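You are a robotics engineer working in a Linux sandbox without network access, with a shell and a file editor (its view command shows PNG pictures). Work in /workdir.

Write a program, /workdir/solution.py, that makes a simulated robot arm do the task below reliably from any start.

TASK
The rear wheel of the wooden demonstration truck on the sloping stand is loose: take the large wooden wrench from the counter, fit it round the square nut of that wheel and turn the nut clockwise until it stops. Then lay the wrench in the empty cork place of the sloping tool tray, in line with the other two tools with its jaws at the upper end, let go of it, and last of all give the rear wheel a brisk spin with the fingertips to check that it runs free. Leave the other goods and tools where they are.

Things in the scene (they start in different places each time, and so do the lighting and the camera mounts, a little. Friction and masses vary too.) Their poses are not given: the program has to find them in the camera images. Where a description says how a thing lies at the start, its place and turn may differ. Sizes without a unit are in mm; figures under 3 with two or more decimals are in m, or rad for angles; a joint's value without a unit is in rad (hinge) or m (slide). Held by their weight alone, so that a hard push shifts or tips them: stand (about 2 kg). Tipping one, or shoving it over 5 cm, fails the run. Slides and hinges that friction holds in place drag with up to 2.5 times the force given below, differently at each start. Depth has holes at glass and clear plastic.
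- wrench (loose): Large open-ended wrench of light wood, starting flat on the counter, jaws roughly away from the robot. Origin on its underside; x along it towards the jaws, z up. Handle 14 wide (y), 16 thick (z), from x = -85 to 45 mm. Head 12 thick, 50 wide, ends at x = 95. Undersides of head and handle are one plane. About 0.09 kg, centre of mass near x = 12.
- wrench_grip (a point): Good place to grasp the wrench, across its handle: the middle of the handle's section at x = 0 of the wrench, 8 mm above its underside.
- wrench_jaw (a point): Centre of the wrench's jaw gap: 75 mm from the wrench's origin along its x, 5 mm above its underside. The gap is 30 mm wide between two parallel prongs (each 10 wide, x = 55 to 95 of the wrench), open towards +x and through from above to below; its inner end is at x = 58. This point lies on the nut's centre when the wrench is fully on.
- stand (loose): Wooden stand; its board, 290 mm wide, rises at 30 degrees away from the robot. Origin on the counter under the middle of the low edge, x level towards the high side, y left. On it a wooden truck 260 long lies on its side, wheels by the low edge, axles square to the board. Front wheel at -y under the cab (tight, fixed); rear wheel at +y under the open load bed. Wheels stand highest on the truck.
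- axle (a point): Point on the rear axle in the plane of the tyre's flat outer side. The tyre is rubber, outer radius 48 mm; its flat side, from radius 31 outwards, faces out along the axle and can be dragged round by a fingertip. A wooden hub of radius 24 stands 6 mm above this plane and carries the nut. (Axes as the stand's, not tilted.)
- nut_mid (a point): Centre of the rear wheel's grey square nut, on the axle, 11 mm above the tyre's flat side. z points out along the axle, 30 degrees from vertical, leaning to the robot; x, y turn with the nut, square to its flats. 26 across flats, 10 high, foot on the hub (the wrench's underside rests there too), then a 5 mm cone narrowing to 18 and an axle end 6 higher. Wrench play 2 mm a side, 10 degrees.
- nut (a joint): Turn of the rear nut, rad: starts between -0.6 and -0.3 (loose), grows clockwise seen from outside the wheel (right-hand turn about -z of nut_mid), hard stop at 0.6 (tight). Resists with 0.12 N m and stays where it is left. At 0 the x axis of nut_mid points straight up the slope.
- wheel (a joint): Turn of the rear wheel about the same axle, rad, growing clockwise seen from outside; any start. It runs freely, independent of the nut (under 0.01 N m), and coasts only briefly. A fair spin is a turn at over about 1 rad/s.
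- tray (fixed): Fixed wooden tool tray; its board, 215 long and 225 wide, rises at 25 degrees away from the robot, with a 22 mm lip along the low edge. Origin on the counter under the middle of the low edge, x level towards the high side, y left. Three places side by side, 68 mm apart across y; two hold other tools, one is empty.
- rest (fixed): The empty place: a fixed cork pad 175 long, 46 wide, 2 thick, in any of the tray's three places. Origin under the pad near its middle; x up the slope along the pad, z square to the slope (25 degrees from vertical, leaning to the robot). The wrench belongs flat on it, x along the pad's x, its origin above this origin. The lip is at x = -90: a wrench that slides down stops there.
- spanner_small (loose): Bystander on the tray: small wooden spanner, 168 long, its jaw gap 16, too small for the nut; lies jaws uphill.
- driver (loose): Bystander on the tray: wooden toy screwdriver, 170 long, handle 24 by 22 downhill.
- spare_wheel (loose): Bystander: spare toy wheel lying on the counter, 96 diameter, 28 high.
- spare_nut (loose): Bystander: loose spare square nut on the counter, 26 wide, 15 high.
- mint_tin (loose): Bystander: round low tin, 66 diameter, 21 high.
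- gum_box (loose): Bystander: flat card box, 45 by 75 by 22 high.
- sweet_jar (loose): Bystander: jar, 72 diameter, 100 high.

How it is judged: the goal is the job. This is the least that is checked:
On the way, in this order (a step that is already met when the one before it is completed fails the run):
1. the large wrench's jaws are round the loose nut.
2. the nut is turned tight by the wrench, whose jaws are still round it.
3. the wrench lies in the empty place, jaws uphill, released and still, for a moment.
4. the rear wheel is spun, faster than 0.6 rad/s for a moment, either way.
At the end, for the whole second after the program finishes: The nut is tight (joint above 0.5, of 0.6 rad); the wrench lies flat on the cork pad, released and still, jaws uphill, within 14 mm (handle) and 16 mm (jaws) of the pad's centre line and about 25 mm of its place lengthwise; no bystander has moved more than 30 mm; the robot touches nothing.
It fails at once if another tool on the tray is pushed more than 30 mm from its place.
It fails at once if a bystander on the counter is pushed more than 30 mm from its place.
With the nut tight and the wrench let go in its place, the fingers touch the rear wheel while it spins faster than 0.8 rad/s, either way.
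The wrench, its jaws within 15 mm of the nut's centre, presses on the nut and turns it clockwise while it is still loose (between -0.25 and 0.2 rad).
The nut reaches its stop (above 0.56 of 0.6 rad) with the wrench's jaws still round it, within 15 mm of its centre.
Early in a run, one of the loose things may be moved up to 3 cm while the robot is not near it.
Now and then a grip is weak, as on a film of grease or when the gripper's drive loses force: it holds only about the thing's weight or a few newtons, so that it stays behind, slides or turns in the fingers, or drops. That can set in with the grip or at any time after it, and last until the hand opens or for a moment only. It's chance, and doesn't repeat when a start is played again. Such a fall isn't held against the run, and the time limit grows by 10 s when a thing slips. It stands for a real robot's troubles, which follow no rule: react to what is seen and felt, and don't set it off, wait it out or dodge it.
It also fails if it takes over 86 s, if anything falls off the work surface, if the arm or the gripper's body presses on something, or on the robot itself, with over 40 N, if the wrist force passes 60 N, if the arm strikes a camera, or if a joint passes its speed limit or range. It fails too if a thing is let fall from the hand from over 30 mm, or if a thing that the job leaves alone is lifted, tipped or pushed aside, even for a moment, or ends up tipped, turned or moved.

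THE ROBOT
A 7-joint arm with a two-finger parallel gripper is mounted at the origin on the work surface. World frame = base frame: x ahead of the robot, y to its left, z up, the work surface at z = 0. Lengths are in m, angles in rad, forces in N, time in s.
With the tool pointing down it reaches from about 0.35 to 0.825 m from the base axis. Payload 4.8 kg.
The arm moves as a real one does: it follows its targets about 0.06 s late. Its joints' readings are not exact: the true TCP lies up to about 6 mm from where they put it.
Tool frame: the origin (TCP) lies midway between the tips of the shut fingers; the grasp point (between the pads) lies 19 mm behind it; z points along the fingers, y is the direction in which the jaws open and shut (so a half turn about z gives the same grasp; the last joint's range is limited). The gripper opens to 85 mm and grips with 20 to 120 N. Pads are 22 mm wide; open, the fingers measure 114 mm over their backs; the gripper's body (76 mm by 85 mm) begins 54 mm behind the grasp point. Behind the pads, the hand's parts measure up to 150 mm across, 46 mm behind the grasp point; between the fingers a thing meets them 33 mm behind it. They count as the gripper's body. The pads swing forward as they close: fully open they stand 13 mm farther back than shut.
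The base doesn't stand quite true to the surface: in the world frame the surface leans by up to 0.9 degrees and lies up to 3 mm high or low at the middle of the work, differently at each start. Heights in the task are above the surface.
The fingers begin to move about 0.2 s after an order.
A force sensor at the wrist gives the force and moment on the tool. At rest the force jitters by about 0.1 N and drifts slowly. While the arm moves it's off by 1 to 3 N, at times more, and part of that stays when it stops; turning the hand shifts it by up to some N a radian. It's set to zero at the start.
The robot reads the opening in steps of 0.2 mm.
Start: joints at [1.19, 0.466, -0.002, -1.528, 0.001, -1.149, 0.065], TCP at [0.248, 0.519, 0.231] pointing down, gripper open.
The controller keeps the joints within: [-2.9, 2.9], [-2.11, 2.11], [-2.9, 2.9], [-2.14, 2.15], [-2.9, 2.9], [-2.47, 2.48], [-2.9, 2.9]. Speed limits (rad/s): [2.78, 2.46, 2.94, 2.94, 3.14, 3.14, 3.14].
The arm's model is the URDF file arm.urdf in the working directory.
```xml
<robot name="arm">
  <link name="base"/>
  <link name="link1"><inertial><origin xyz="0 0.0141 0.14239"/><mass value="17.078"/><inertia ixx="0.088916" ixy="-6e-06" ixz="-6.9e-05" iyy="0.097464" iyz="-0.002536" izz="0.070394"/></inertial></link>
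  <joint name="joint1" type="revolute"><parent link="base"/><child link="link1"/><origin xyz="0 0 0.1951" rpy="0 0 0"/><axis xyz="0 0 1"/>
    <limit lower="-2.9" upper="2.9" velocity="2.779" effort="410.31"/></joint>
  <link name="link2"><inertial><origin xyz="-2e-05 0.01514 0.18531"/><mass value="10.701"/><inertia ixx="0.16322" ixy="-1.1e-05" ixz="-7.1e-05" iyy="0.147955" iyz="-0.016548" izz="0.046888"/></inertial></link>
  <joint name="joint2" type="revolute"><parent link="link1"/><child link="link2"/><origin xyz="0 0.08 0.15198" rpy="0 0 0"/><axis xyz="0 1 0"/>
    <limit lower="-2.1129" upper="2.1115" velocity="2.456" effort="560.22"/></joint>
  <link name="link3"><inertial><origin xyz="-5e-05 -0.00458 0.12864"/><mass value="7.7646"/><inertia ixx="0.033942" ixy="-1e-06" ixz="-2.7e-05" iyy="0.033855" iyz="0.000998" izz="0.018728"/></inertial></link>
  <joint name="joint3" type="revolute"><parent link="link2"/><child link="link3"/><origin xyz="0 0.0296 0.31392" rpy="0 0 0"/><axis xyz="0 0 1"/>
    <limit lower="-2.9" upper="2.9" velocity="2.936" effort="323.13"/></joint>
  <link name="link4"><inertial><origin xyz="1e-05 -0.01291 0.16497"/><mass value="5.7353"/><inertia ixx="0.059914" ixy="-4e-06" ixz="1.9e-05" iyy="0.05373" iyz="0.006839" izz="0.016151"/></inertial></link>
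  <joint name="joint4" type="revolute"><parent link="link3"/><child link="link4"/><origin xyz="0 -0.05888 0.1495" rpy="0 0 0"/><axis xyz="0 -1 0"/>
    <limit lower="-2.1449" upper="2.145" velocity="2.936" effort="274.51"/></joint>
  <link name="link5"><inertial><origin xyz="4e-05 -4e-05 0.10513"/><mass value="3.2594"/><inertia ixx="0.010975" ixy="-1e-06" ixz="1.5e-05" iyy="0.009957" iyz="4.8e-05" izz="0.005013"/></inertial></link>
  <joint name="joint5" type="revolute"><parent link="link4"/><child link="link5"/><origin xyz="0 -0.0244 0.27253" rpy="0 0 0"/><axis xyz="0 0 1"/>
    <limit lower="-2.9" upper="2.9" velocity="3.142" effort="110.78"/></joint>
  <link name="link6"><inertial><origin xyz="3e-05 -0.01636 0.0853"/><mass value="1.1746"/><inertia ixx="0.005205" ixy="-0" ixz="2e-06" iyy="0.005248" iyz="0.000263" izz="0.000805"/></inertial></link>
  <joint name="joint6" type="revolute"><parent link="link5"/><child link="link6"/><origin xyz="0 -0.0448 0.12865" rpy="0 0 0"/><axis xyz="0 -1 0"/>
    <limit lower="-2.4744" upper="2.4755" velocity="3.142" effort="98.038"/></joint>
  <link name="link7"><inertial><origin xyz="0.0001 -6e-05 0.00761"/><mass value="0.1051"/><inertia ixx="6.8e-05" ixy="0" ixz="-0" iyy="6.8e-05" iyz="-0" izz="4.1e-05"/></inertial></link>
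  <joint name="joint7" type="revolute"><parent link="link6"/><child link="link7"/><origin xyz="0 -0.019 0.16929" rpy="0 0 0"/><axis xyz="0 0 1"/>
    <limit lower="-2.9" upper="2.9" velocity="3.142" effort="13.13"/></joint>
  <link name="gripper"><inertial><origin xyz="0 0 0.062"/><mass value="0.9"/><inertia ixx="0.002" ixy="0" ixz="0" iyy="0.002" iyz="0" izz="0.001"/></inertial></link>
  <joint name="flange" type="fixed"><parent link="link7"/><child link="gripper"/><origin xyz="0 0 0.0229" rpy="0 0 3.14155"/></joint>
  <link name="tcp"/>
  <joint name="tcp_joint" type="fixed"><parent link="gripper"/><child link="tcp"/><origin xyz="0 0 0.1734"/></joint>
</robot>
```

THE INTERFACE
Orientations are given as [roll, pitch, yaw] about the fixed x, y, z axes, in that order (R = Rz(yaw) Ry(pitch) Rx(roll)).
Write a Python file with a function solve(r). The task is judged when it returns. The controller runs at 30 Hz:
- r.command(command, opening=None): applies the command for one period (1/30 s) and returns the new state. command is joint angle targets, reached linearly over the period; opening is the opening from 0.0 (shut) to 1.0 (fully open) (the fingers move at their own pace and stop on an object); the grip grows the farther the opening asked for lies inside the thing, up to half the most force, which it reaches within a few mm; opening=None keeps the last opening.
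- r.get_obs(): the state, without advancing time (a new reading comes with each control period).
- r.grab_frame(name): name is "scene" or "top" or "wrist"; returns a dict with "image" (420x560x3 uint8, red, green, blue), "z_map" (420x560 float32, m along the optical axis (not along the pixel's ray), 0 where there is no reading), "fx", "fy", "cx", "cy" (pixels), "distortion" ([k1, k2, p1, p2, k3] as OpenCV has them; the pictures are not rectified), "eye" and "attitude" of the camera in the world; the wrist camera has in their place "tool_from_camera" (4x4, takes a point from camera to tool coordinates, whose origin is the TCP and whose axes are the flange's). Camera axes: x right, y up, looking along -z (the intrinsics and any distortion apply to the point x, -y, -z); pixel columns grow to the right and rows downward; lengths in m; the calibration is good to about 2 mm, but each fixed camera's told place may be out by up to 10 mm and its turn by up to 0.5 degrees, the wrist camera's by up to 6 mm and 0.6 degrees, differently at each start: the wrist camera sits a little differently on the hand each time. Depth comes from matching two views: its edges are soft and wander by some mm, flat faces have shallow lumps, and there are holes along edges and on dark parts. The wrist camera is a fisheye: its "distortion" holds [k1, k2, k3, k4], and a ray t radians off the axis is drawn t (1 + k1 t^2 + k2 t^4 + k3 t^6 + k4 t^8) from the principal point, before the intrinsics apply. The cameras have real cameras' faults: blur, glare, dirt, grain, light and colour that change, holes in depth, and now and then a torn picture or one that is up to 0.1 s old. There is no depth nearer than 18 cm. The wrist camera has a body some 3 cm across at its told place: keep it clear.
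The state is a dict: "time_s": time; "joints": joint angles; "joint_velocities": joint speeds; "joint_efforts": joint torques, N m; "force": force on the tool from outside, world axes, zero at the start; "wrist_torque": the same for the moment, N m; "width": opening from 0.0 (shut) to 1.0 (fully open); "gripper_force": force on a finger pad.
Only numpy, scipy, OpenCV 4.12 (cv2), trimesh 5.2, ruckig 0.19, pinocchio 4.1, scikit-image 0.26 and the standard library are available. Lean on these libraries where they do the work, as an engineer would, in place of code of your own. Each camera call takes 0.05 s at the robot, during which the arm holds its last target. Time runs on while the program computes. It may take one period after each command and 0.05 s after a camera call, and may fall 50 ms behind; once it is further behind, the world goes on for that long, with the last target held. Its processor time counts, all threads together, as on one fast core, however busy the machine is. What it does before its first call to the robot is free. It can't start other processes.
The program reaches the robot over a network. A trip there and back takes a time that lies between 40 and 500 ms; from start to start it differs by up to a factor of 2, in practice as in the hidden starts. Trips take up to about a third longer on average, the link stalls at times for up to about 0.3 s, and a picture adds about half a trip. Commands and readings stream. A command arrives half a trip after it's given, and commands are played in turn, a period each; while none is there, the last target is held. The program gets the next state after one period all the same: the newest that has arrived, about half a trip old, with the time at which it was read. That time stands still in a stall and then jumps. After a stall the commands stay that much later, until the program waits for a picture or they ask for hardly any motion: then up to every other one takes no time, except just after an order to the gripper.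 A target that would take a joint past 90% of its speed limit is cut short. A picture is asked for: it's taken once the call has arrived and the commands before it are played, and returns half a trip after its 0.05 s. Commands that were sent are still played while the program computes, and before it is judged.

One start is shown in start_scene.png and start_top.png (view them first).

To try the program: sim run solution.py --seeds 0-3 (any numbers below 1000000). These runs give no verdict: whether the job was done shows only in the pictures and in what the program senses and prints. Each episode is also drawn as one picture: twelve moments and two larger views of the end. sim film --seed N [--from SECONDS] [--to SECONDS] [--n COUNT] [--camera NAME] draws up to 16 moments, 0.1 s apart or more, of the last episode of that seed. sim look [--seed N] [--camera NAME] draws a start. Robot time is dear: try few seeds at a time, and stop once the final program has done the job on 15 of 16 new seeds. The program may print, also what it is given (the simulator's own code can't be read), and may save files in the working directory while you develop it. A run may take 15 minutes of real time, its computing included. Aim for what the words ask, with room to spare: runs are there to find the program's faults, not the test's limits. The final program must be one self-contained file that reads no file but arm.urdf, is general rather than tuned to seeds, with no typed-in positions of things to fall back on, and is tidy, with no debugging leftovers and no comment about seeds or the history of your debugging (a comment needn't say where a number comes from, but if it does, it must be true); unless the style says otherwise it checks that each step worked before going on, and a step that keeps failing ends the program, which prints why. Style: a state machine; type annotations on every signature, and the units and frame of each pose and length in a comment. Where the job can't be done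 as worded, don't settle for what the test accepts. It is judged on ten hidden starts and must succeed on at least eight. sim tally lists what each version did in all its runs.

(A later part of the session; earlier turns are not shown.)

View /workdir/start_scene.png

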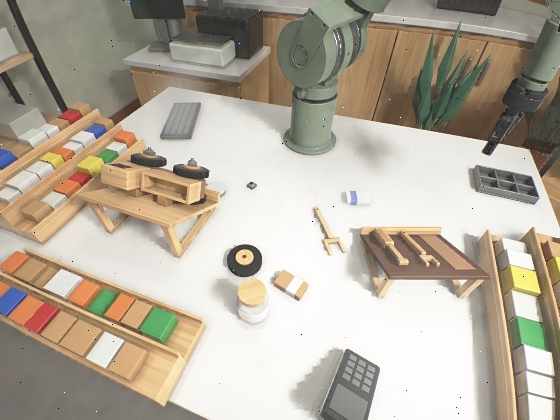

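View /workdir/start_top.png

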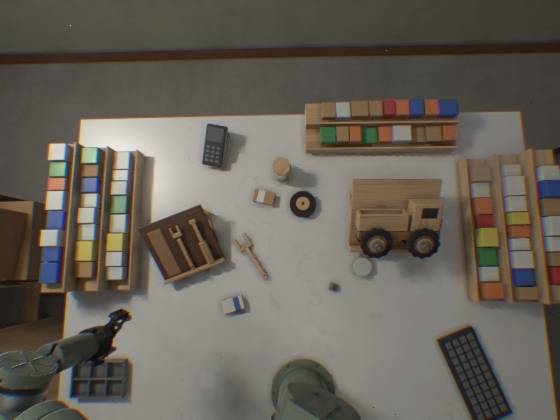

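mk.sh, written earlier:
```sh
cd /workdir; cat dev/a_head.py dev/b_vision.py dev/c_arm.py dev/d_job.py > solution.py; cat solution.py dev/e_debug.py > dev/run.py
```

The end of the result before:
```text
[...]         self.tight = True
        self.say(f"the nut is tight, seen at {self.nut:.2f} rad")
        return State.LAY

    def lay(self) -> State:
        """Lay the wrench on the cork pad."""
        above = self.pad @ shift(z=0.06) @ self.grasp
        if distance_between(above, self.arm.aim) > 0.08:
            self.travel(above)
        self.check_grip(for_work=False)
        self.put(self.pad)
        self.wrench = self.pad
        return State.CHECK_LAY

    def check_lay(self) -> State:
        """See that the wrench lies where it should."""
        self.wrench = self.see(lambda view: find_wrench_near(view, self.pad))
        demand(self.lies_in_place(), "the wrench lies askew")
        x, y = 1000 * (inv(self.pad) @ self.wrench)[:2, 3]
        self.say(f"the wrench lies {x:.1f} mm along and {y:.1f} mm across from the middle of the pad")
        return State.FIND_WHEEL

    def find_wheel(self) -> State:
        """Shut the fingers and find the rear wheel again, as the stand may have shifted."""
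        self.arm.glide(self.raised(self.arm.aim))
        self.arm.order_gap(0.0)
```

```bash
cd /workdir && sed -n 420,500p dev/d_job.py; sim run solution.py --seeds 100-103
```

```text
        self.arm.order_gap(0.0)
        self.look_at_truck()
        return State.SPIN

    def spin(self) -> State:
        """Flick the rear wheel clockwise: shut fingertips on the tyre's flat side, drawn round its
        left part and lifted off at speed. Each new try presses a little harder."""
        radius, sweep = 0.04, 1.3  # m from the axle; rad round it, the later part while lifting off
        press = 0.0005 + 0.0004 * self.failures[State.SPIN]  # m beyond the first touch

        def fingertips(part: float, height: float) -> Pose:
            """The tool (world) at a part of the stroke, with the fingertips `height` (m) off the tyre
            and the hand leaning up the slope by `pitch` (rad), as little as its reach allows."""
            angle = np.pi / 2 + 0.45 - part * sweep
            place = shift(radius * np.cos(angle), radius * np.sin(angle), height)
            return self.axle @ place @ hand_pose(-FINGER_HALF * np.cos(pitch), pitch)

        for pitch in np.radians((15, 20, 25, 30, 35)):
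            if self.arm.reaches((fingertips(0, 0.03), fingertips(1, 0))):
                break
        self.arm.glide(fingertips(0, 0.03), 1.0)
        view = self.arm.look()
        self.axle = centre_axle(view, self.axle, None)
        before = wheel_pattern(view, self.axle)
        self.arm.glide(fingertips(0, 0.006), 0.4)
        felt = self.arm.touch(fingertips(0, -0.007), 0.003, 2.0)
        if felt is None:
            self.arm.glide(fingertips(0, 0.03))
            raise StepFailed("the fingertips did not find the tyre")
        level = (inv(self.axle) @ felt)[2, 3] - (inv(self.axle) @ fingertips(0, 0))[2, 3] - press
        stroke = self.arm.trace(lambda part: fingertips(part, level + 0.012 * ease(max(0.0, (part - 0.55) / 0.45))))
        self.arm.play(stroke, 0.6)
        self.arm.glide(fingertips(1, 0.03))
        self.arm.glide(fingertips(0, 0.03))
        self.arm.hold(0.4)
        after = self.see(lambda view: wheel_pattern(view, centre_axle(view, self.axle, None)))
        self.arm.glide(fingertips(0, 0.06))
        demand(likeness(before, after) < 0.7, "the wheel's markings have not moved")
        return State.DONE


def solve(r: Any) -> None:
    """Do the job with the robot interface `r`."""
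    cv2.setNumThreads(1)
    Job(r).run()
seed 100: ran (48.58 s, 0.78 s of it while the program computed)
  peaks (forces smoothed over 0.04 s; joint_speed as a share of its limit): {'wrist_N': 15.79, 'joint_speed': 0.51}
  printed:
     30.1 s  the nut is tight, seen at 0.59 rad
     37.3 s  the wrench lies -8.8 mm along and -0.8 mm across from the middle of the pad
     47.2 s  done: the nut is tight, the wrench is in its place and the wheel runs free
seed 101: ran (46.83 s, 0.61 s of it while the program computed)
  peaks (forces smoothed over 0.04 s; joint_speed as a share of its limit): {'wrist_N': 16.93, 'joint_speed': 0.56}
  printed:
     27.8 s  the nut is tight, seen at 0.61 rad
     35.6 s  the wrench lies -9.3 mm along and -0.3 mm across from the middle of the pad
     45.4 s  done: the nut is tight, the wrench is in its place and the wheel runs free
seed 102: ran (46.84 s, 0.62 s of it while the program computed)
  peaks (forces smoothed over 0.04 s; joint_speed as a share of its limit): {'wrist_N': 21.03, 'joint_speed': 0.5}
  printed:
     29.4 s  the nut is tight, seen at 0.61 rad
     36.5 s  the wrench lies -9.8 mm along and 0.2 mm across from the middle of the pad
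     45.5 s  done: the nut is tight, the wrench is in its place and the wheel runs free
seed 103: ran (47.9 s, 0.59 s of it while the program computed)
  peaks (forces smoothed over 0.04 s; joint_speed as a share of its limit): {'wrist_N': 20.36, 'joint_speed': 0.5}
  printed:
     30.0 s  the nut is tight, seen at 0.63 rad
     37.2 s  the wrench lies -8.5 mm along and -0.6 mm across from the middle of the pad
     46.5 s  done: the nut is tight, the wrench is in its place and the wheel runs free
seed 100 drawn, picture: /workdir/pics/film_32_100.png
seed 101 drawn, picture: /workdir/pics/film_32_101.png
seed 102 drawn, picture: /workdir/pics/film_32_102.png
seed 103 drawn, picture: /workdir/pics/film_32_103.png
4 run
```

View /workdir/pics/film_32_100.png

```bash
cd /workdir && sim run solution.py --seeds 104-107
```

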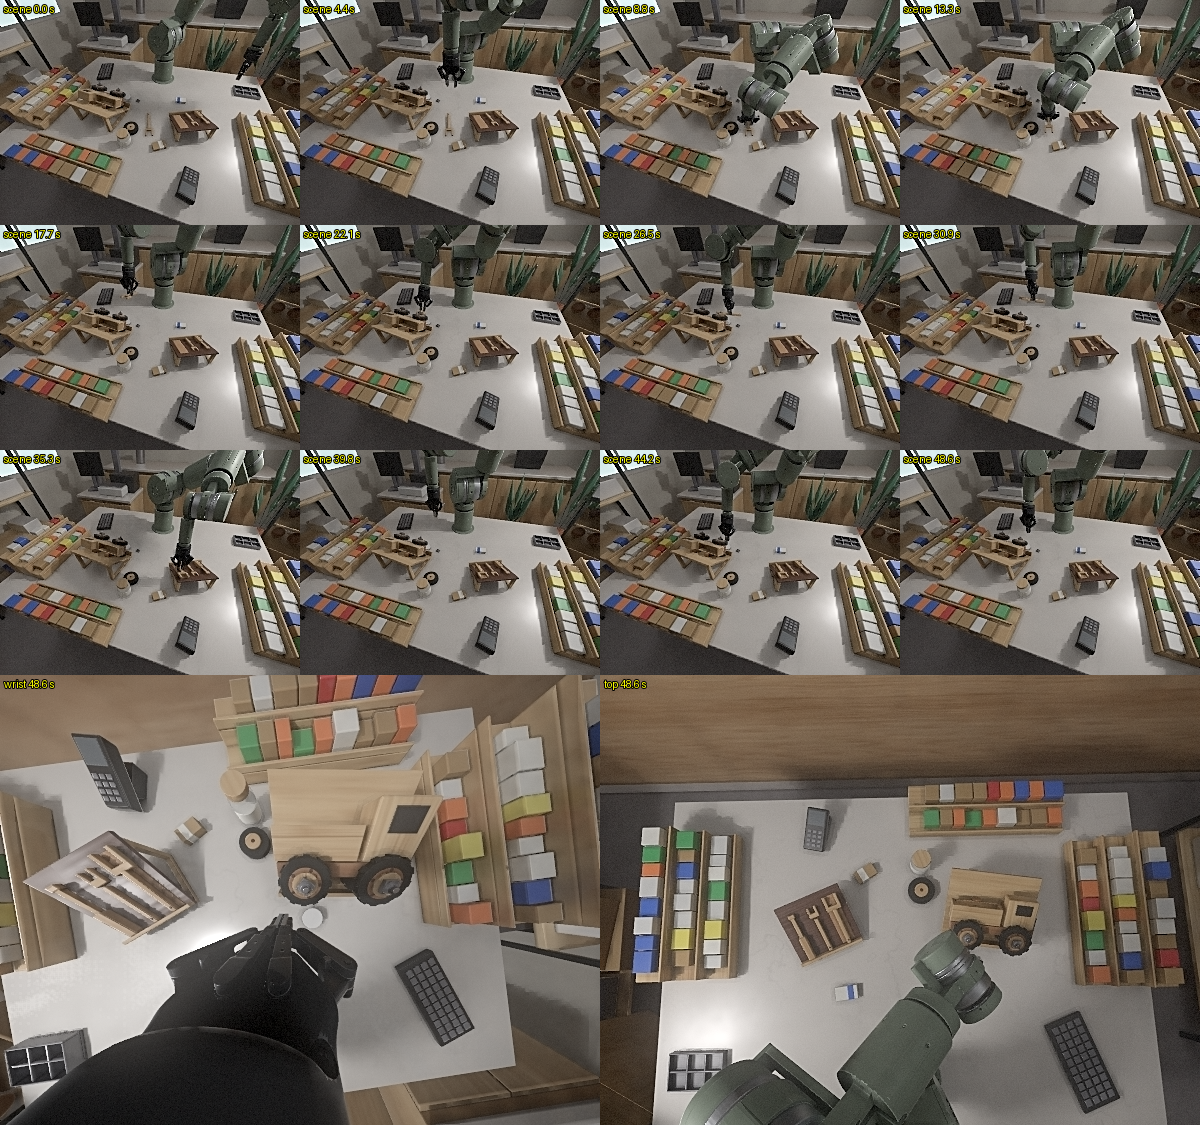

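```text
seed 104: ran (48.94 s, 0.55 s of it while the program computed)
  peaks (forces smoothed over 0.04 s; joint_speed as a share of its limit): {'wrist_N': 17.94, 'joint_speed': 0.53}
  printed:
     29.9 s  the nut is tight, seen at 0.60 rad
     37.6 s  the wrench lies -8.7 mm along and -0.4 mm across from the middle of the pad
     47.5 s  done: the nut is tight, the wrench is in its place and the wheel runs free
seed 105: ran (62.58 s, 0.82 s of it while the program computed)
  peaks (forces smoothed over 0.04 s; joint_speed as a share of its limit): {'wrist_N': 19.81, 'joint_speed': 0.5}
  printed:
     15.6 s  GRASP failed: the wrench is not where the fingers took it
     44.0 s  the nut is tight, seen at 0.58 rad
     51.3 s  the wrench lies -8.5 mm along and 0.3 mm across from the middle of the pad
     61.2 s  done: the nut is tight, the wrench is in its place and the wheel runs free
seed 106: ran (48.48 s, 0.84 s of it while the program computed)
  peaks (forces smoothed over 0.04 s; joint_speed as a share of its limit): {'wrist_N': 22.65, 'joint_speed': 0.53}
  printed:
     29.1 s  the nut is tight, seen at 0.60 rad
     37.3 s  the wrench lies -7.8 mm along and -0.3 mm across from the middle of the pad
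     47.1 s  done: the nut is tight, the wrench is in its place and the wheel runs free
seed 107: ran (48.81 s, 0.59 s of it while the program computed)
  peaks (forces smoothed over 0.04 s; joint_speed as a share of its limit): {'wrist_N': 16.61, 'joint_speed': 0.53}
  printed:
     29.6 s  the nut is tight, seen at 0.62 rad
     38.1 s  the wrench lies -9.0 mm along and 0.6 mm across from the middle of the pad
     47.4 s  done: the nut is tight, the wrench is in its place and the wheel runs free
seed 104 drawn, picture: /workdir/pics/film_36_104.png
seed 105 drawn, picture: /workdir/pics/film_36_105.png
seed 106 drawn, picture: /workdir/pics/film_36_106.png
seed 107 drawn, picture: /workdir/pics/film_36_107.png
4 run
```

```bash
cd /workdir && sim film --seed 105 --from 12.5 --to 20 --n 12 --camera wrist; sim tally | tail -2; grep -n "def find_held_wrench" -A28 solution.py
```

```text
picture: /workdir/pics/part_2_105.png
version 10, dev/run.py: 2 runs, on seeds 14-15; peak wrist force 19 N, highest fall 183 mm, largest shift of a thing to be left alone 0 mm
version 11, solution.py as it stands: 8 runs, on seeds 100-107; peak wrist force 23 N, highest fall 0 mm, largest shift of a thing to be left alone 0 mm
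379:def find_held_wrench(view: View, guess: Pose, grip_x: float) -> Pose:
380-    """Pose (world) of the wrench in the fingers, which hold it at `grip_x` (m, wrench frame)."""
381-    pivot = shift(grip_x, 0, HANDLE_TOP / 2)
382-    outline = wrench_outline(apply(inv(guess), view.eye), grip_x + 0.015)
383-    outline[:, 0] -= pivot[:3, 3]
384-    held, share = fit_outline(view, [view.warmth(), 0.5 * view.brightness()], guess @ pivot, outline,
385-                              (0.003, 0.001, 0.001, 0.003, 0.02, 0.015), (6, 4, 2, 2))
386-    demand(share > 0.4, "the wrench is not where the fingers took it")
387-    return held @ inv(pivot)
388-
389-
390-def height_map(view: View, counter: Pose) -> tuple[Array, Array]:
391-    """Height (m) over the counter (a pose in the world) and colour of each map cell's highest point."""
392-    points = view.points()
393-    seen = over_map(points)
394-    points, colours = apply(inv(counter), points[seen]), view.image[seen]
395-    order = np.argsort(points[:, 2])
396-    cells = np.rint((points[order, :2] - (MAP_X[0], MAP_Y[0])) / CELL).astype(int)
397-    cells = tuple(np.clip(cells, 0, (len(MAP_X) - 1, len(MAP_Y) - 1)).T)
398-    height = np.zeros((len(MAP_X), len(MAP_Y)), np.float32)
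399-    colour = np.zeros(height.shape + (3,), np.uint8)
400-    height[cells], colour[cells] = points[order, 2], colours[order]
401-    colour[height == 0] = cv2.medianBlur(colour, 3)[height == 0]
402-    return cv2.medianBlur(height, 3), colour
403-
404-
405-def spot_axle(counter: Pose, height: Array, colour: Array) -> Pose:
406-    """Rough axle frame (world): the left one of two dark rings standing high over the counter."""
407-    def tyres(x: Array, y: Array) -> Array:
```

View /workdir/pics/part_2_105.png

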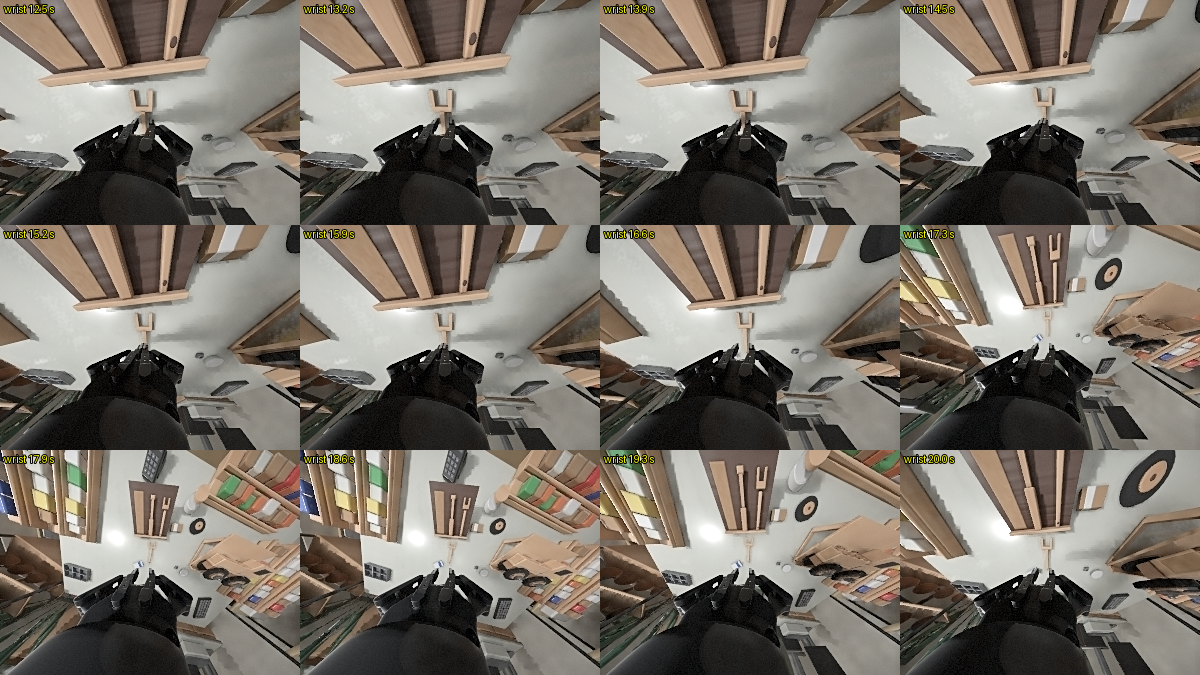

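```bash
cd /workdir && sim run solution.py --seeds 108-111
```

```text
seed 108: ran (46.4 s, 0.56 s of it while the program computed)
  peaks (forces smoothed over 0.04 s; joint_speed as a share of its limit): {'wrist_N': 18.72, 'joint_speed': 0.5}
  printed:
     28.8 s  the nut is tight, seen at 0.62 rad
     35.9 s  the wrench lies -8.4 mm along and -0.3 mm across from the middle of the pad
     45.0 s  done: the nut is tight, the wrench is in its place and the wheel runs free
seed 109: ran (50.48 s, 0.68 s of it while the program computed)
  peaks (forces smoothed over 0.04 s; joint_speed as a share of its limit): {'wrist_N': 17.29, 'joint_speed': 0.53}
  printed:
     32.2 s  the nut is tight, seen at 0.62 rad
     39.1 s  the wrench lies -9.0 mm along and -1.4 mm across from the middle of the pad
     49.1 s  done: the nut is tight, the wrench is in its place and the wheel runs free
seed 110: ran (45.28 s, 0.62 s of it while the program computed)
  peaks (forces smoothed over 0.04 s; joint_speed as a share of its limit): {'wrist_N': 19.87, 'joint_speed': 0.53}
  printed:
     28.1 s  the nut is tight, seen at 0.58 rad
     34.7 s  the wrench lies -9.7 mm along and 0.3 mm across from the middle of the pad
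     43.9 s  done: the nut is tight, the wrench is in its place and the wheel runs free
seed 111: ran (45.87 s, 0.71 s of it while the program computed)
  peaks (forces smoothed over 0.04 s; joint_speed as a share of its limit): {'wrist_N': 14.68, 'joint_speed': 0.55}
  printed:
     27.9 s  the nut is tight, seen at 0.61 rad
     34.8 s  the wrench lies -8.8 mm along and 0.3 mm across from the middle of the pad
     44.5 s  done: the nut is tight, the wrench is in its place and the wheel runs free
seed 108 drawn, picture: /workdir/pics/film_40_108.png
seed 109 drawn, picture: /workdir/pics/film_40_109.png
seed 110 drawn, picture: /workdir/pics/film_40_110.png
seed 111 drawn, picture: /workdir/pics/film_40_111.png
4 run
```

```bash
cd /workdir && sim run solution.py --seeds 112-115; sim tally | tail -1
python3 - <<'E'
import ast,re
s=open('solution.py').read(); t=ast.parse(s)
for n in ast.walk(t):
    if isinstance(n,ast.FunctionDef):
        a=n.args
        miss=[x.arg for x in a.args+a.kwonlyargs if x.annotation is None and x.arg!='self']
        if miss or n.returns is None: print('annot',n.name,miss)
        if not ast.get_docstring(n): print('nodoc',n.name,n.lineno)
names=[n.name for n in ast.walk(t) if isinstance(n,(ast.FunctionDef,ast.ClassDef))]+[x.id for n in ast.walk(t) if isinstance(n,ast.Assign) for y in n.targets for x in ast.walk(y) if isinstance(x,ast.Name)]+[(a.asname or a.name) for n in ast.walk(t) if isinstance(n,(ast.Import,ast.ImportFrom)) for a in n.names]
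print([n for n in set(names) if len(re.findall(r'\b'+re.escape(n)+r'\b',s))<2])
print(max(map(len,s.splitlines())))
E
grep -n -i -E "seed|debug|open\(|todo|print\(" solution.py
```

```bash
cd /workdir && sed -n 300,445p solution.py; sed -n 700,815p solution.py
```

```text
seed 112: ran (46.73 s, 0.62 s of it while the program computed)
  peaks (forces smoothed over 0.04 s; joint_speed as a share of its limit): {'wrist_N': 23.63, 'joint_speed': 0.5}
  printed:
     28.6 s  the nut is tight, seen at 0.60 rad
     35.6 s  the wrench lies -10.4 mm along and 0.1 mm across from the middle of the pad
     45.3 s  done: the nut is tight, the wrench is in its place and the wheel runs free
seed 113: ran (46.32 s, 0.62 s of it while the program computed)
  peaks (forces smoothed over 0.04 s; joint_speed as a share of its limit): {'wrist_N': 20.81, 'joint_speed': 0.5}
  printed:
     29.0 s  the nut is tight, seen at 0.61 rad
     36.2 s  the wrench lies -9.0 mm along and -0.5 mm across from the middle of the pad
     45.0 s  done: the nut is tight, the wrench is in its place and the wheel runs free
seed 114: ran (45.66 s, 0.66 s of it while the program computed)
  peaks (forces smoothed over 0.04 s; joint_speed as a share of its limit): {'wrist_N': 20.85, 'joint_speed': 0.53}
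  printed:
     28.2 s  the nut is tight, seen at 0.61 rad
     35.3 s  the wrench lies -7.5 mm along and 0.4 mm across from the middle of the pad
     44.3 s  done: the nut is tight, the wrench is in its place and the wheel runs free
seed 115: ran (47.96 s, 0.53 s of it while the program computed)
  peaks (forces smoothed over 0.04 s; joint_speed as a share of its limit): {'wrist_N': 17.13, 'joint_speed': 0.53}
  printed:
     29.7 s  the nut is tight, seen at 0.60 rad
     37.0 s  the wrench lies -9.4 mm along and 1.7 mm across from the middle of the pad
     46.6 s  done: the nut is tight, the wrench is in its place and the wheel runs free
seed 112 drawn, picture: /workdir/pics/film_44_112.png
seed 113 drawn, picture: /workdir/pics/film_44_113.png
seed 114 drawn, picture: /workdir/pics/film_44_114.png
seed 115 drawn, picture: /workdir/pics/film_44_115.png
4 run
version 11, solution.py as it stands: 16 runs, on seeds 100-115; peak wrist force 24 N, highest fall 0 mm, largest shift of a thing to be left alone 0 mm
nodoc __init__ 596
nodoc __init__ 623
nodoc __init__ 893
['dataclass', 'annotations']
119
940:        print(f"{self.arm.state['time_s']:5.1f} s  {news}")
```

```text
    def pixels(at: Array, of: Array) -> Array:
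        """Where points (m, the thing's frame) are drawn under a correction."""
        return view.project(apply(pose @ nudge(at * spread), of))

    for reach in reaches:
        drawn = pixels(state, points)
        normals = (pixels(state, points + 1e-4 * along) - drawn)[:, ::-1] * (1, -1)
        normals /= np.linalg.norm(normals, axis=1, keepdims=True)
        normals *= np.sign(((pixels(state, points + 1e-4 * falling) - drawn) * normals).sum(1))[:, None]
        offsets = span(reach + 1.5, 0.25)
        profile = np.atleast_3d(sample(stack, drawn[:, None] + offsets[:, None] * normals[:, None]))
        fall, offsets = (profile[:, :-8] - profile[:, 8:]).max(axis=2), offsets[4:-4]
        peak = (fall * np.exp(-0.25 * (offsets / reach) ** 2)).argmax(1)
        strength = fall[np.arange(len(peak)), peak]
        crest = np.maximum(fall - 0.6 * strength[:, None], 0) * (abs(offsets - offsets[peak, None]) < 1.6)
        found = crest @ offsets / (crest.sum(1) + 1e-9)
        trust = np.clip((strength - 0.012) / 0.03, 0, 1)
        slopes = np.stack([((pixels(state + 1e-3 * unit, points) - drawn) * normals).sum(1) / 1e-3
                           for unit in np.eye(6)], axis=1)
        step = np.zeros(6)
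        for _ in range(8):
            weights = trust / (1 + ((found - slopes @ step) / (0.3 * reach)) ** 2)
            step = np.linalg.solve(slopes.T * weights @ slopes + np.eye(6), slopes.T * weights @ found - state)
        state += step
    on_edge = (abs(found - slopes @ step) < 1.0) & (trust > 0.3)
    return pose @ nudge(state * spread), float(on_edge.mean())


# ------------------------------------------------------------------------- finding the things

def wrench_mask(x: Array, y: Array, grow: float = 0.0) -> Array:
    """Which points (m, wrench frame) lie on the wrench's footprint, grown by `grow` (m)."""
    handle = (x > HANDLE_END - grow) & (x < HEAD_START + grow) & (abs(y) < HANDLE_HALF + grow)
    head = (x > HEAD_START - grow) & (x < HEAD_END + grow) & (abs(y) < HEAD_HALF + grow)
    return handle | (head & ~((x > GAP_START + grow) & (abs(y) < GAP_HALF - grow)))


def find_counter(view: View) -> Pose:
    """The counter frame in the world."""
    points = view.cloud()[::5]
    level = np.median(points[points[:, 2] < 0.03, 2])
    return settle_plane(shift(z=level), points, (0.02, 0.01, 0.005))


def wrench_template(x: Array, y: Array) -> Array:
    """The wrench's footprint against what lies round it; x, y in m, wrench frame."""
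    return contrast(wrench_mask(x, y), wrench_mask(x, y, 0.012))


def spot_wrench(view: View, counter: Pose) -> Pose:
    """Rough pose (world) of the wrench, lying flat anywhere on the counter."""
    plane = counter @ shift(z=HEAD_TOP)
    warmth = view.unwarp(view.warmth(), plane, MAP_X, MAP_Y)
    height = view.unwarp(view.heights(counter), plane, MAP_X, MAP_Y)
    wood = np.clip((warmth - np.median(warmth[abs(height) < 0.004])) / 0.1, 0, 1)
    wood[height > 0.035] = 0.2 * wood[height > 0.035]
    score, pose = match(wood, MAP_X, MAP_Y, wrench_template, 0.115, span(np.pi, 0.1))
    demand(score > 0.35, "the wrench is not to be seen on the counter")
    return counter @ pose


def find_wrench_near(view: View, guess: Pose) -> Pose:
    """Pose (world) of the wrench lying in the plane of a guessed pose, up to 4 cm from it.

    It is warmer than the counter and lighter than the tray, so both are tried.
    """
    xs, ys, fits = span(0.15, 0.0025), span(0.11, 0.0025), []
    for layer in (view.warmth(), view.brightness()):
        flat = view.unwarp(layer, guess @ shift(z=HEAD_TOP), xs, ys)
        wrench = guess @ match(flat, xs, ys, wrench_template, 0.115, span(0.4, 0.05), 0.04)[1]
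        outline = wrench_outline(apply(inv(wrench), view.eye), HANDLE_END)
        fits.append(fit_outline(view, [layer], wrench, outline, (0.005, 0.005, 0, 0, 0, 0.08), (5, 3, 2, 2)))
        if fits[-1][1] > 0.7:
            break
    wrench, share = max(fits, key=lambda fit: fit[1])
    demand(share > 0.5, "the wrench's outline does not fit the picture")
    return wrench


def find_held_wrench(view: View, guess: Pose, grip_x: float) -> Pose:
    """Pose (world) of the wrench in the fingers, which hold it at `grip_x` (m, wrench frame)."""
    pivot = shift(grip_x, 0, HANDLE_TOP / 2)
    outline = wrench_outline(apply(inv(guess), view.eye), grip_x + 0.015)
    outline[:, 0] -= pivot[:3, 3]
    held, share = fit_outline(view, [view.warmth(), 0.5 * view.brightness()], guess @ pivot, outline,
                              (0.003, 0.001, 0.001, 0.003, 0.02, 0.015), (6, 4, 2, 2))
    demand(share > 0.4, "the wrench is not where the fingers took it")
    return held @ inv(pivot)


def height_map(view: View, counter: Pose) -> tuple[Array, Array]:
    """Height (m) over the counter (a pose in the world) and colour of each map cell's highest point."""
    points = view.points()
    seen = over_map(points)
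    points, colours = apply(inv(counter), points[seen]), view.image[seen]
    order = np.argsort(points[:, 2])
    cells = np.rint((points[order, :2] - (MAP_X[0], MAP_Y[0])) / CELL).astype(int)
    cells = tuple(np.clip(cells, 0, (len(MAP_X) - 1, len(MAP_Y) - 1)).T)
    height = np.zeros((len(MAP_X), len(MAP_Y)), np.float32)
    colour = np.zeros(height.shape + (3,), np.uint8)
    height[cells], colour[cells] = points[order, 2], colours[order]
    colour[height == 0] = cv2.medianBlur(colour, 3)[height == 0]
    return cv2.medianBlur(height, 3), colour


def spot_axle(counter: Pose, height: Array, colour: Array) -> Pose:
    """Rough axle frame (world): the left one of two dark rings standing high over the counter."""
    def tyres(x: Array, y: Array) -> Array:
        """Both tyres from above; x, y in m from the rear one."""
        radius = np.hypot(x / np.cos(STAND_SLOPE), np.minimum(abs(y), abs(y + WHEELBASE)))
        return contrast((radius > RIM_RADIUS) & (radius < TYRE_RADIUS), radius < TYRE_RADIUS + 0.016)

    high = height > 0.12
    demand(high.any(), "the truck is not to be seen")
    value = colour.max(axis=2)
    dark = np.clip((0.8 - value / np.median(value[high])) / 0.4, 0, 1) * high
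    score, pose = match(dark, MAP_X, MAP_Y, tyres, 0.22, span(0.65, 0.05))
    demand(score > 0.3, "the truck's wheels are not to be seen")
    wheel = np.hypot(MAP_X[:, None] - pose[0, 3], MAP_Y - pose[1, 3]) < 0.04
    return counter @ pose @ shift(z=np.median(height[wheel & high])) @ turn("y", -STAND_SLOPE)


def spot_tray(counter: Pose, height: Array) -> Pose:
    """Rough pose (world) of the middle of the tray's board, with the pad frame's axes: the largest
    patch that rises at the tray's slope."""
    x, y = np.meshgrid(MAP_X, MAP_Y, indexing="ij")
    within = (height > 0.02) & (height < 0.125)
    patches = []
    for yaw in span(0.7, 0.07):
        level = height - np.tan(TRAY_SLOPE) * (x * np.cos(yaw) + y * np.sin(yaw))
        counts, levels = np.histogram(level[within], np.arange(-0.7, 0.3, CELL))
        commonest = levels[np.convolve(counts, np.ones(4), "same").argmax()]
        labels, _ = ndimage.label(ndimage.binary_opening(within & (abs(level - commonest) < 0.012)))
        sizes = np.bincount(labels.ravel(), minlength=2)
        patches.append((sizes[1:].max(), yaw, labels == 1 + sizes[1:].argmax()))
    size, yaw, patch = max(patches, key=lambda entry: entry[0])
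    demand(size * CELL ** 2 > 0.02, "the tray is not to be seen")
    points = np.c_[x[patch], y[patch], height[patch]]
    board = settle_plane(shift(*points.mean(0)) @ turn("z", yaw) @ turn("y", -TRAY_SLOPE), points, (0.015, 0.006))
    uphill = np.arctan2(-board[1, 2], -board[0, 2])
    return counter @ shift(*board[:3, 3]) @ turn("z", uphill) @ turn("y", -TRAY_SLOPE)


def find_pad(view: View, tray: Pose) -> Pose:
    """The pad frame (world) from a wrist picture, given the tray's rough pose (world)."""
    def cork(x: Array, y: Array) -> Array:
                break
        self.anchor()

    def anchor(self) -> None:
        """Start afresh from the resting arm's readings."""
        self.target = np.array(self.state["joints"])
        weight = pin.computeGeneralizedGravity(self.model, self.data, self.target)
        self.servo.rest(self.order - self.target, self.state["joint_efforts"] - weight)

    def order_gap(self, gap: float) -> None:
        """Order the fingers to a gap (m) without waiting for them."""
        self.send(self.target, gap)

    def set_gap(self, gap: float) -> None:
        """Order the fingers to a gap (m) and wait until they are there or have stopped on something."""
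        self.order_gap(gap)
        start, gaps = self.state["time_s"], {}
        while self.state["time_s"] < start + 2.0 and abs(self.gap - gap) > 0.0005:
            self.send(self.target)
            gaps[self.state["time_s"]] = self.gap
            if self.state["time_s"] > start + 0.7 and np.ptp(list(gaps.values())[-5:]) < 0.0003:
                break

    def trace(self, path: Path, count: int = 61) -> Array:
        """Joint angles (count, 7; rad) at even steps along a path that begins at the present target."""
        rows = [self.target]
        for progress in np.linspace(0, 1, count)[1:]:
            rows.append(self.joints_for(path(progress), rows[-1]))
        return np.array(rows)

    def play(self, rows: Array, seconds: float) -> None:
        """Run smoothly through joint angles (n, 7; rad), in `seconds` or as the joints allow."""
        travel = abs(np.diff(rows, axis=0)).max() * (len(rows) - 1)
        seconds = max(seconds, 1.875 * travel / JOINT_SPEED, np.sqrt(5.8 * travel / JOINT_ACCELERATION))
        count = int(np.ceil(seconds / PERIOD))
        limit = np.linalg.norm(self.state["force"]) + BUMP_FORCE
        for joints in CubicSpline(np.linspace(0, 1, len(rows)), rows)(ease(np.arange(1, count + 1) / count)):
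            self.send(joints)
            demand(np.linalg.norm(self.state["force"]) < limit, "the hand bumped into something")

    def swing(self, pose: Pose) -> None:
        """Move to a tool pose (world) straight in joint space; for use above everything."""
        self.play(np.array([self.target, self.joints_for(pose)]), 0.3)

    def glide(self, pose: Pose, acceleration: float = 1.5) -> None:
        """Move to a tool pose (world) in a straight line; `acceleration` in m/s^2."""
        distance = distance_between(pose, self.aim)
        self.play(self.trace(straight(self.aim, pose)), max(0.2, np.sqrt(5.8 * distance / acceleration)))

    def creep(self, path: Path, seconds: float, done: Callable[[], bool], steering: float = 0.0) -> bool:
        """Follow a path at the pace of `seconds` for all of it until `done`; False if it never is.

        The orders slow down when they get ahead of the readings, so a slow link does not drive the
        arm far into a contact. `steering` (1/s) is the rate at which straying from the path is corrected.
        """
        rows = self.trace(path)
        spline = CubicSpline(np.linspace(0, 1, len(rows)), rows)
        marks = np.linspace(0, 1, 601)
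        expected = spline(marks)
        sent, pace, waited, trim = 0.0, 0.0, 0.0, np.zeros(7)
        while waited < 0.3:
            if done():
                return True
            nearest = np.linalg.norm(expected - self.state["joints"], axis=1).argmin()
            trim = np.clip(trim + steering * PERIOD * (expected[nearest] - self.state["joints"]), -0.012, 0.012)
            ahead = (sent - marks[nearest]) * seconds
            pace += 0.3 * (np.clip((0.45 - ahead) / 0.2, 0.2, 1.0) - pace)
            waited += PERIOD * (sent == 1.0)
            sent = min(1.0, sent + pace * PERIOD / seconds)
            self.send(spline(sent) + trim)
        return False

    def touch(self, pose: Pose, speed: float, force: float) -> Pose | None:
        """Creep at `speed` (m/s) towards a tool pose (world) until something pushes back with
        `force` (N). Returns the tool pose (world) read at that moment, or None if nothing did."""
        self.settle()
        way = pose[:3, 3] - self.aim[:3, 3]
        length, idle = np.linalg.norm(way), np.array(self.state["force"])
        felt = self.creep(straight(self.aim, pose), length / speed,
                          lambda: (idle - self.state["force"]) @ way / length > force)
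        return self.pose if felt else None

    def ease_off(self, pose: Pose) -> None:
        """From a touch, back away to a tool pose (world) a few mm off, and make sure of being there."""
        self.servo.pressing = True
        self.glide(pose)
        self.servo.pressing = False
        for _ in range(4):
            self.settle()
            if abs((inv(pose) @ self.pose)[2, 3]) < 0.0008:
                break
            self.glide(pose)

    def moment_about(self, axis: Pose) -> float:
        """The outside moment on the tool about the z axis of a pose (world), N m."""
        sensor = apply(self.pose, np.array([0, 0, -SENSOR_SETBACK]))
        return float(axis[:3, 2] @ (self.state["wrist_torque"] + np.cross(sensor - axis[:3, 3], self.state["force"])))

    def look(self, name: str = "wrist") -> View:
        """A picture, taken with the arm at rest."""
        if name != "wrist":
            frame = self.robot.grab_frame(name)
            camera = shift(*frame["eye"])
            camera[:3, :3] = Rotation.from_euler("xyz", frame["attitude"]).as_matrix()
            return View(name, frame, camera)
        self.settle()
        frame = self.robot.grab_frame(name)
        self.state = self.robot.get_obs()
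        self.anchor()
        return View(name, frame, self.pose @ shift(*-self.camera_error) @ frame["tool_from_camera"])


# ----------------------------------------------------------------------------- choosing a grasp

TRAVEL_HEIGHT = 0.24  # m over the counter: with the TCP this high, hand and wrench clear everything
READY_GAP = 0.032  # m between the pads on the way to the handle and away from it
```

```bash
cd /workdir && cp solution.py dev/v11.py && sed -i '/^from dataclasses import dataclass$/d' dev/a_head.py && sh dev/mk.sh; diff dev/v11.py solution.py
python3 - <<'E'
import cv2,glob,numpy as np
ims=[]
for s in range(100,116):
    im=cv2.imread(sorted(glob.glob(f'pics/film_*_{s}.png'))[-1])
    c=im[675+90:675+370,600+110:600+510].copy()
    cv2.putText(c,str(s),(4,18),0,0.6,(0,255,255),2); ims.append(c)
cv2.imwrite('m.png',np.vstack([np.hstack(ims[i:i+4]) for i in range(0,16,4)]))
E
sim film --seed 115 --from 43.2 --to 44.7 --n 16 --camera wrist
```

View /workdir/m.png

```text
16d15
< from dataclasses import dataclass
picture: /workdir/pics/part_3_115.png
```

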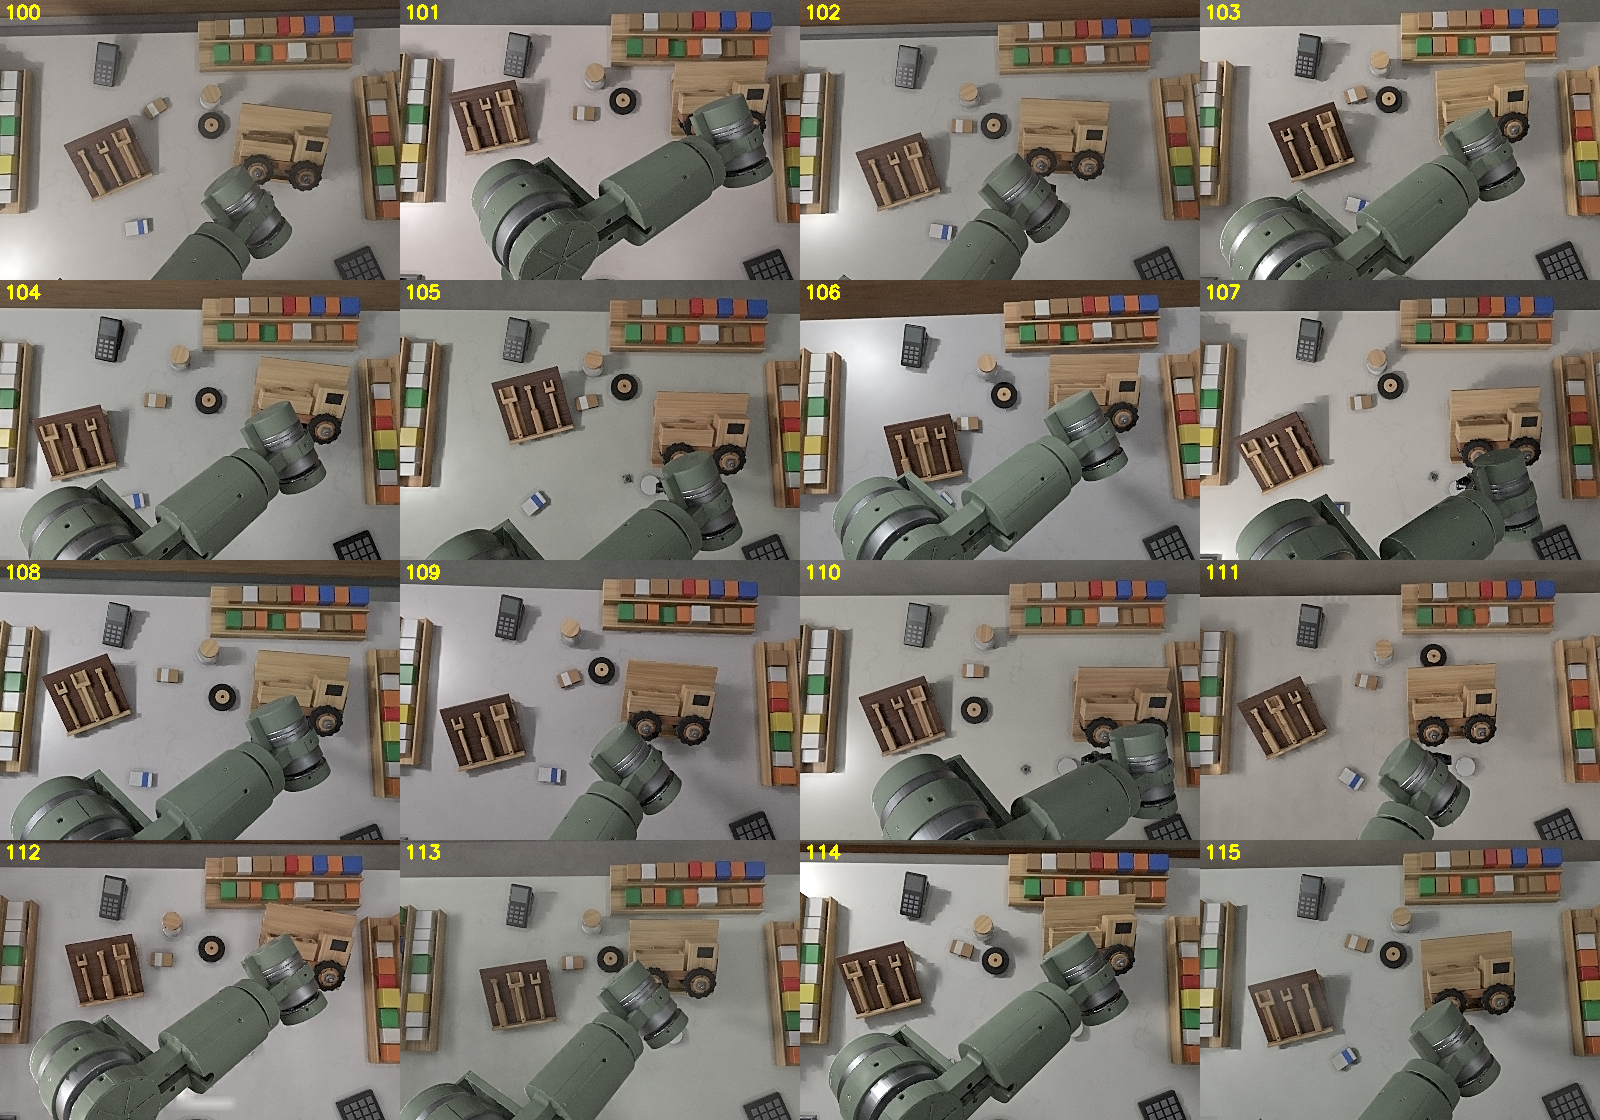

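View /workdir/pics/part_3_115.png

```bash
cd /workdir && sim run solution.py --seeds 116; sim tally | tail -2
```

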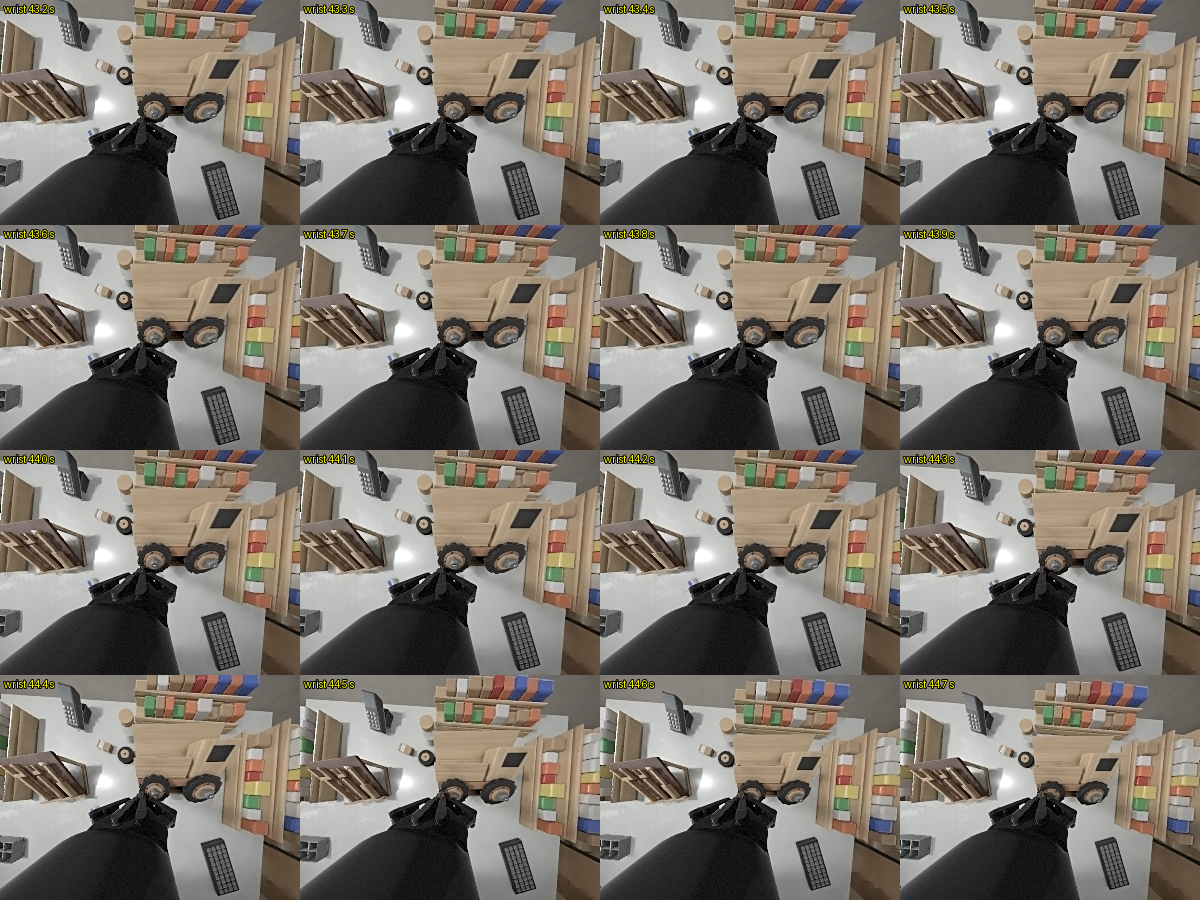

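```text
seed 116: ran (50.28 s, 0.66 s of it while the program computed)
  peaks (forces smoothed over 0.04 s; joint_speed as a share of its limit): {'wrist_N': 19.96, 'joint_speed': 0.52}
  printed:
     31.1 s  the nut is tight, seen at 0.58 rad
     39.2 s  the wrench lies -8.1 mm along and -1.1 mm across from the middle of the pad
     48.9 s  done: the nut is tight, the wrench is in its place and the wheel runs free
seed 116 drawn, picture: /workdir/pics/film_45_116.png
1 run
version 11, solution.py: 16 runs, on seeds 100-115; peak wrist force 24 N, highest fall 0 mm, largest shift of a thing to be left alone 0 mm
version 12, solution.py as it stands: 1 runs, on seeds 116; peak wrist force 20 N, highest fall 0 mm, largest shift of a thing to be left alone 0 mm
```

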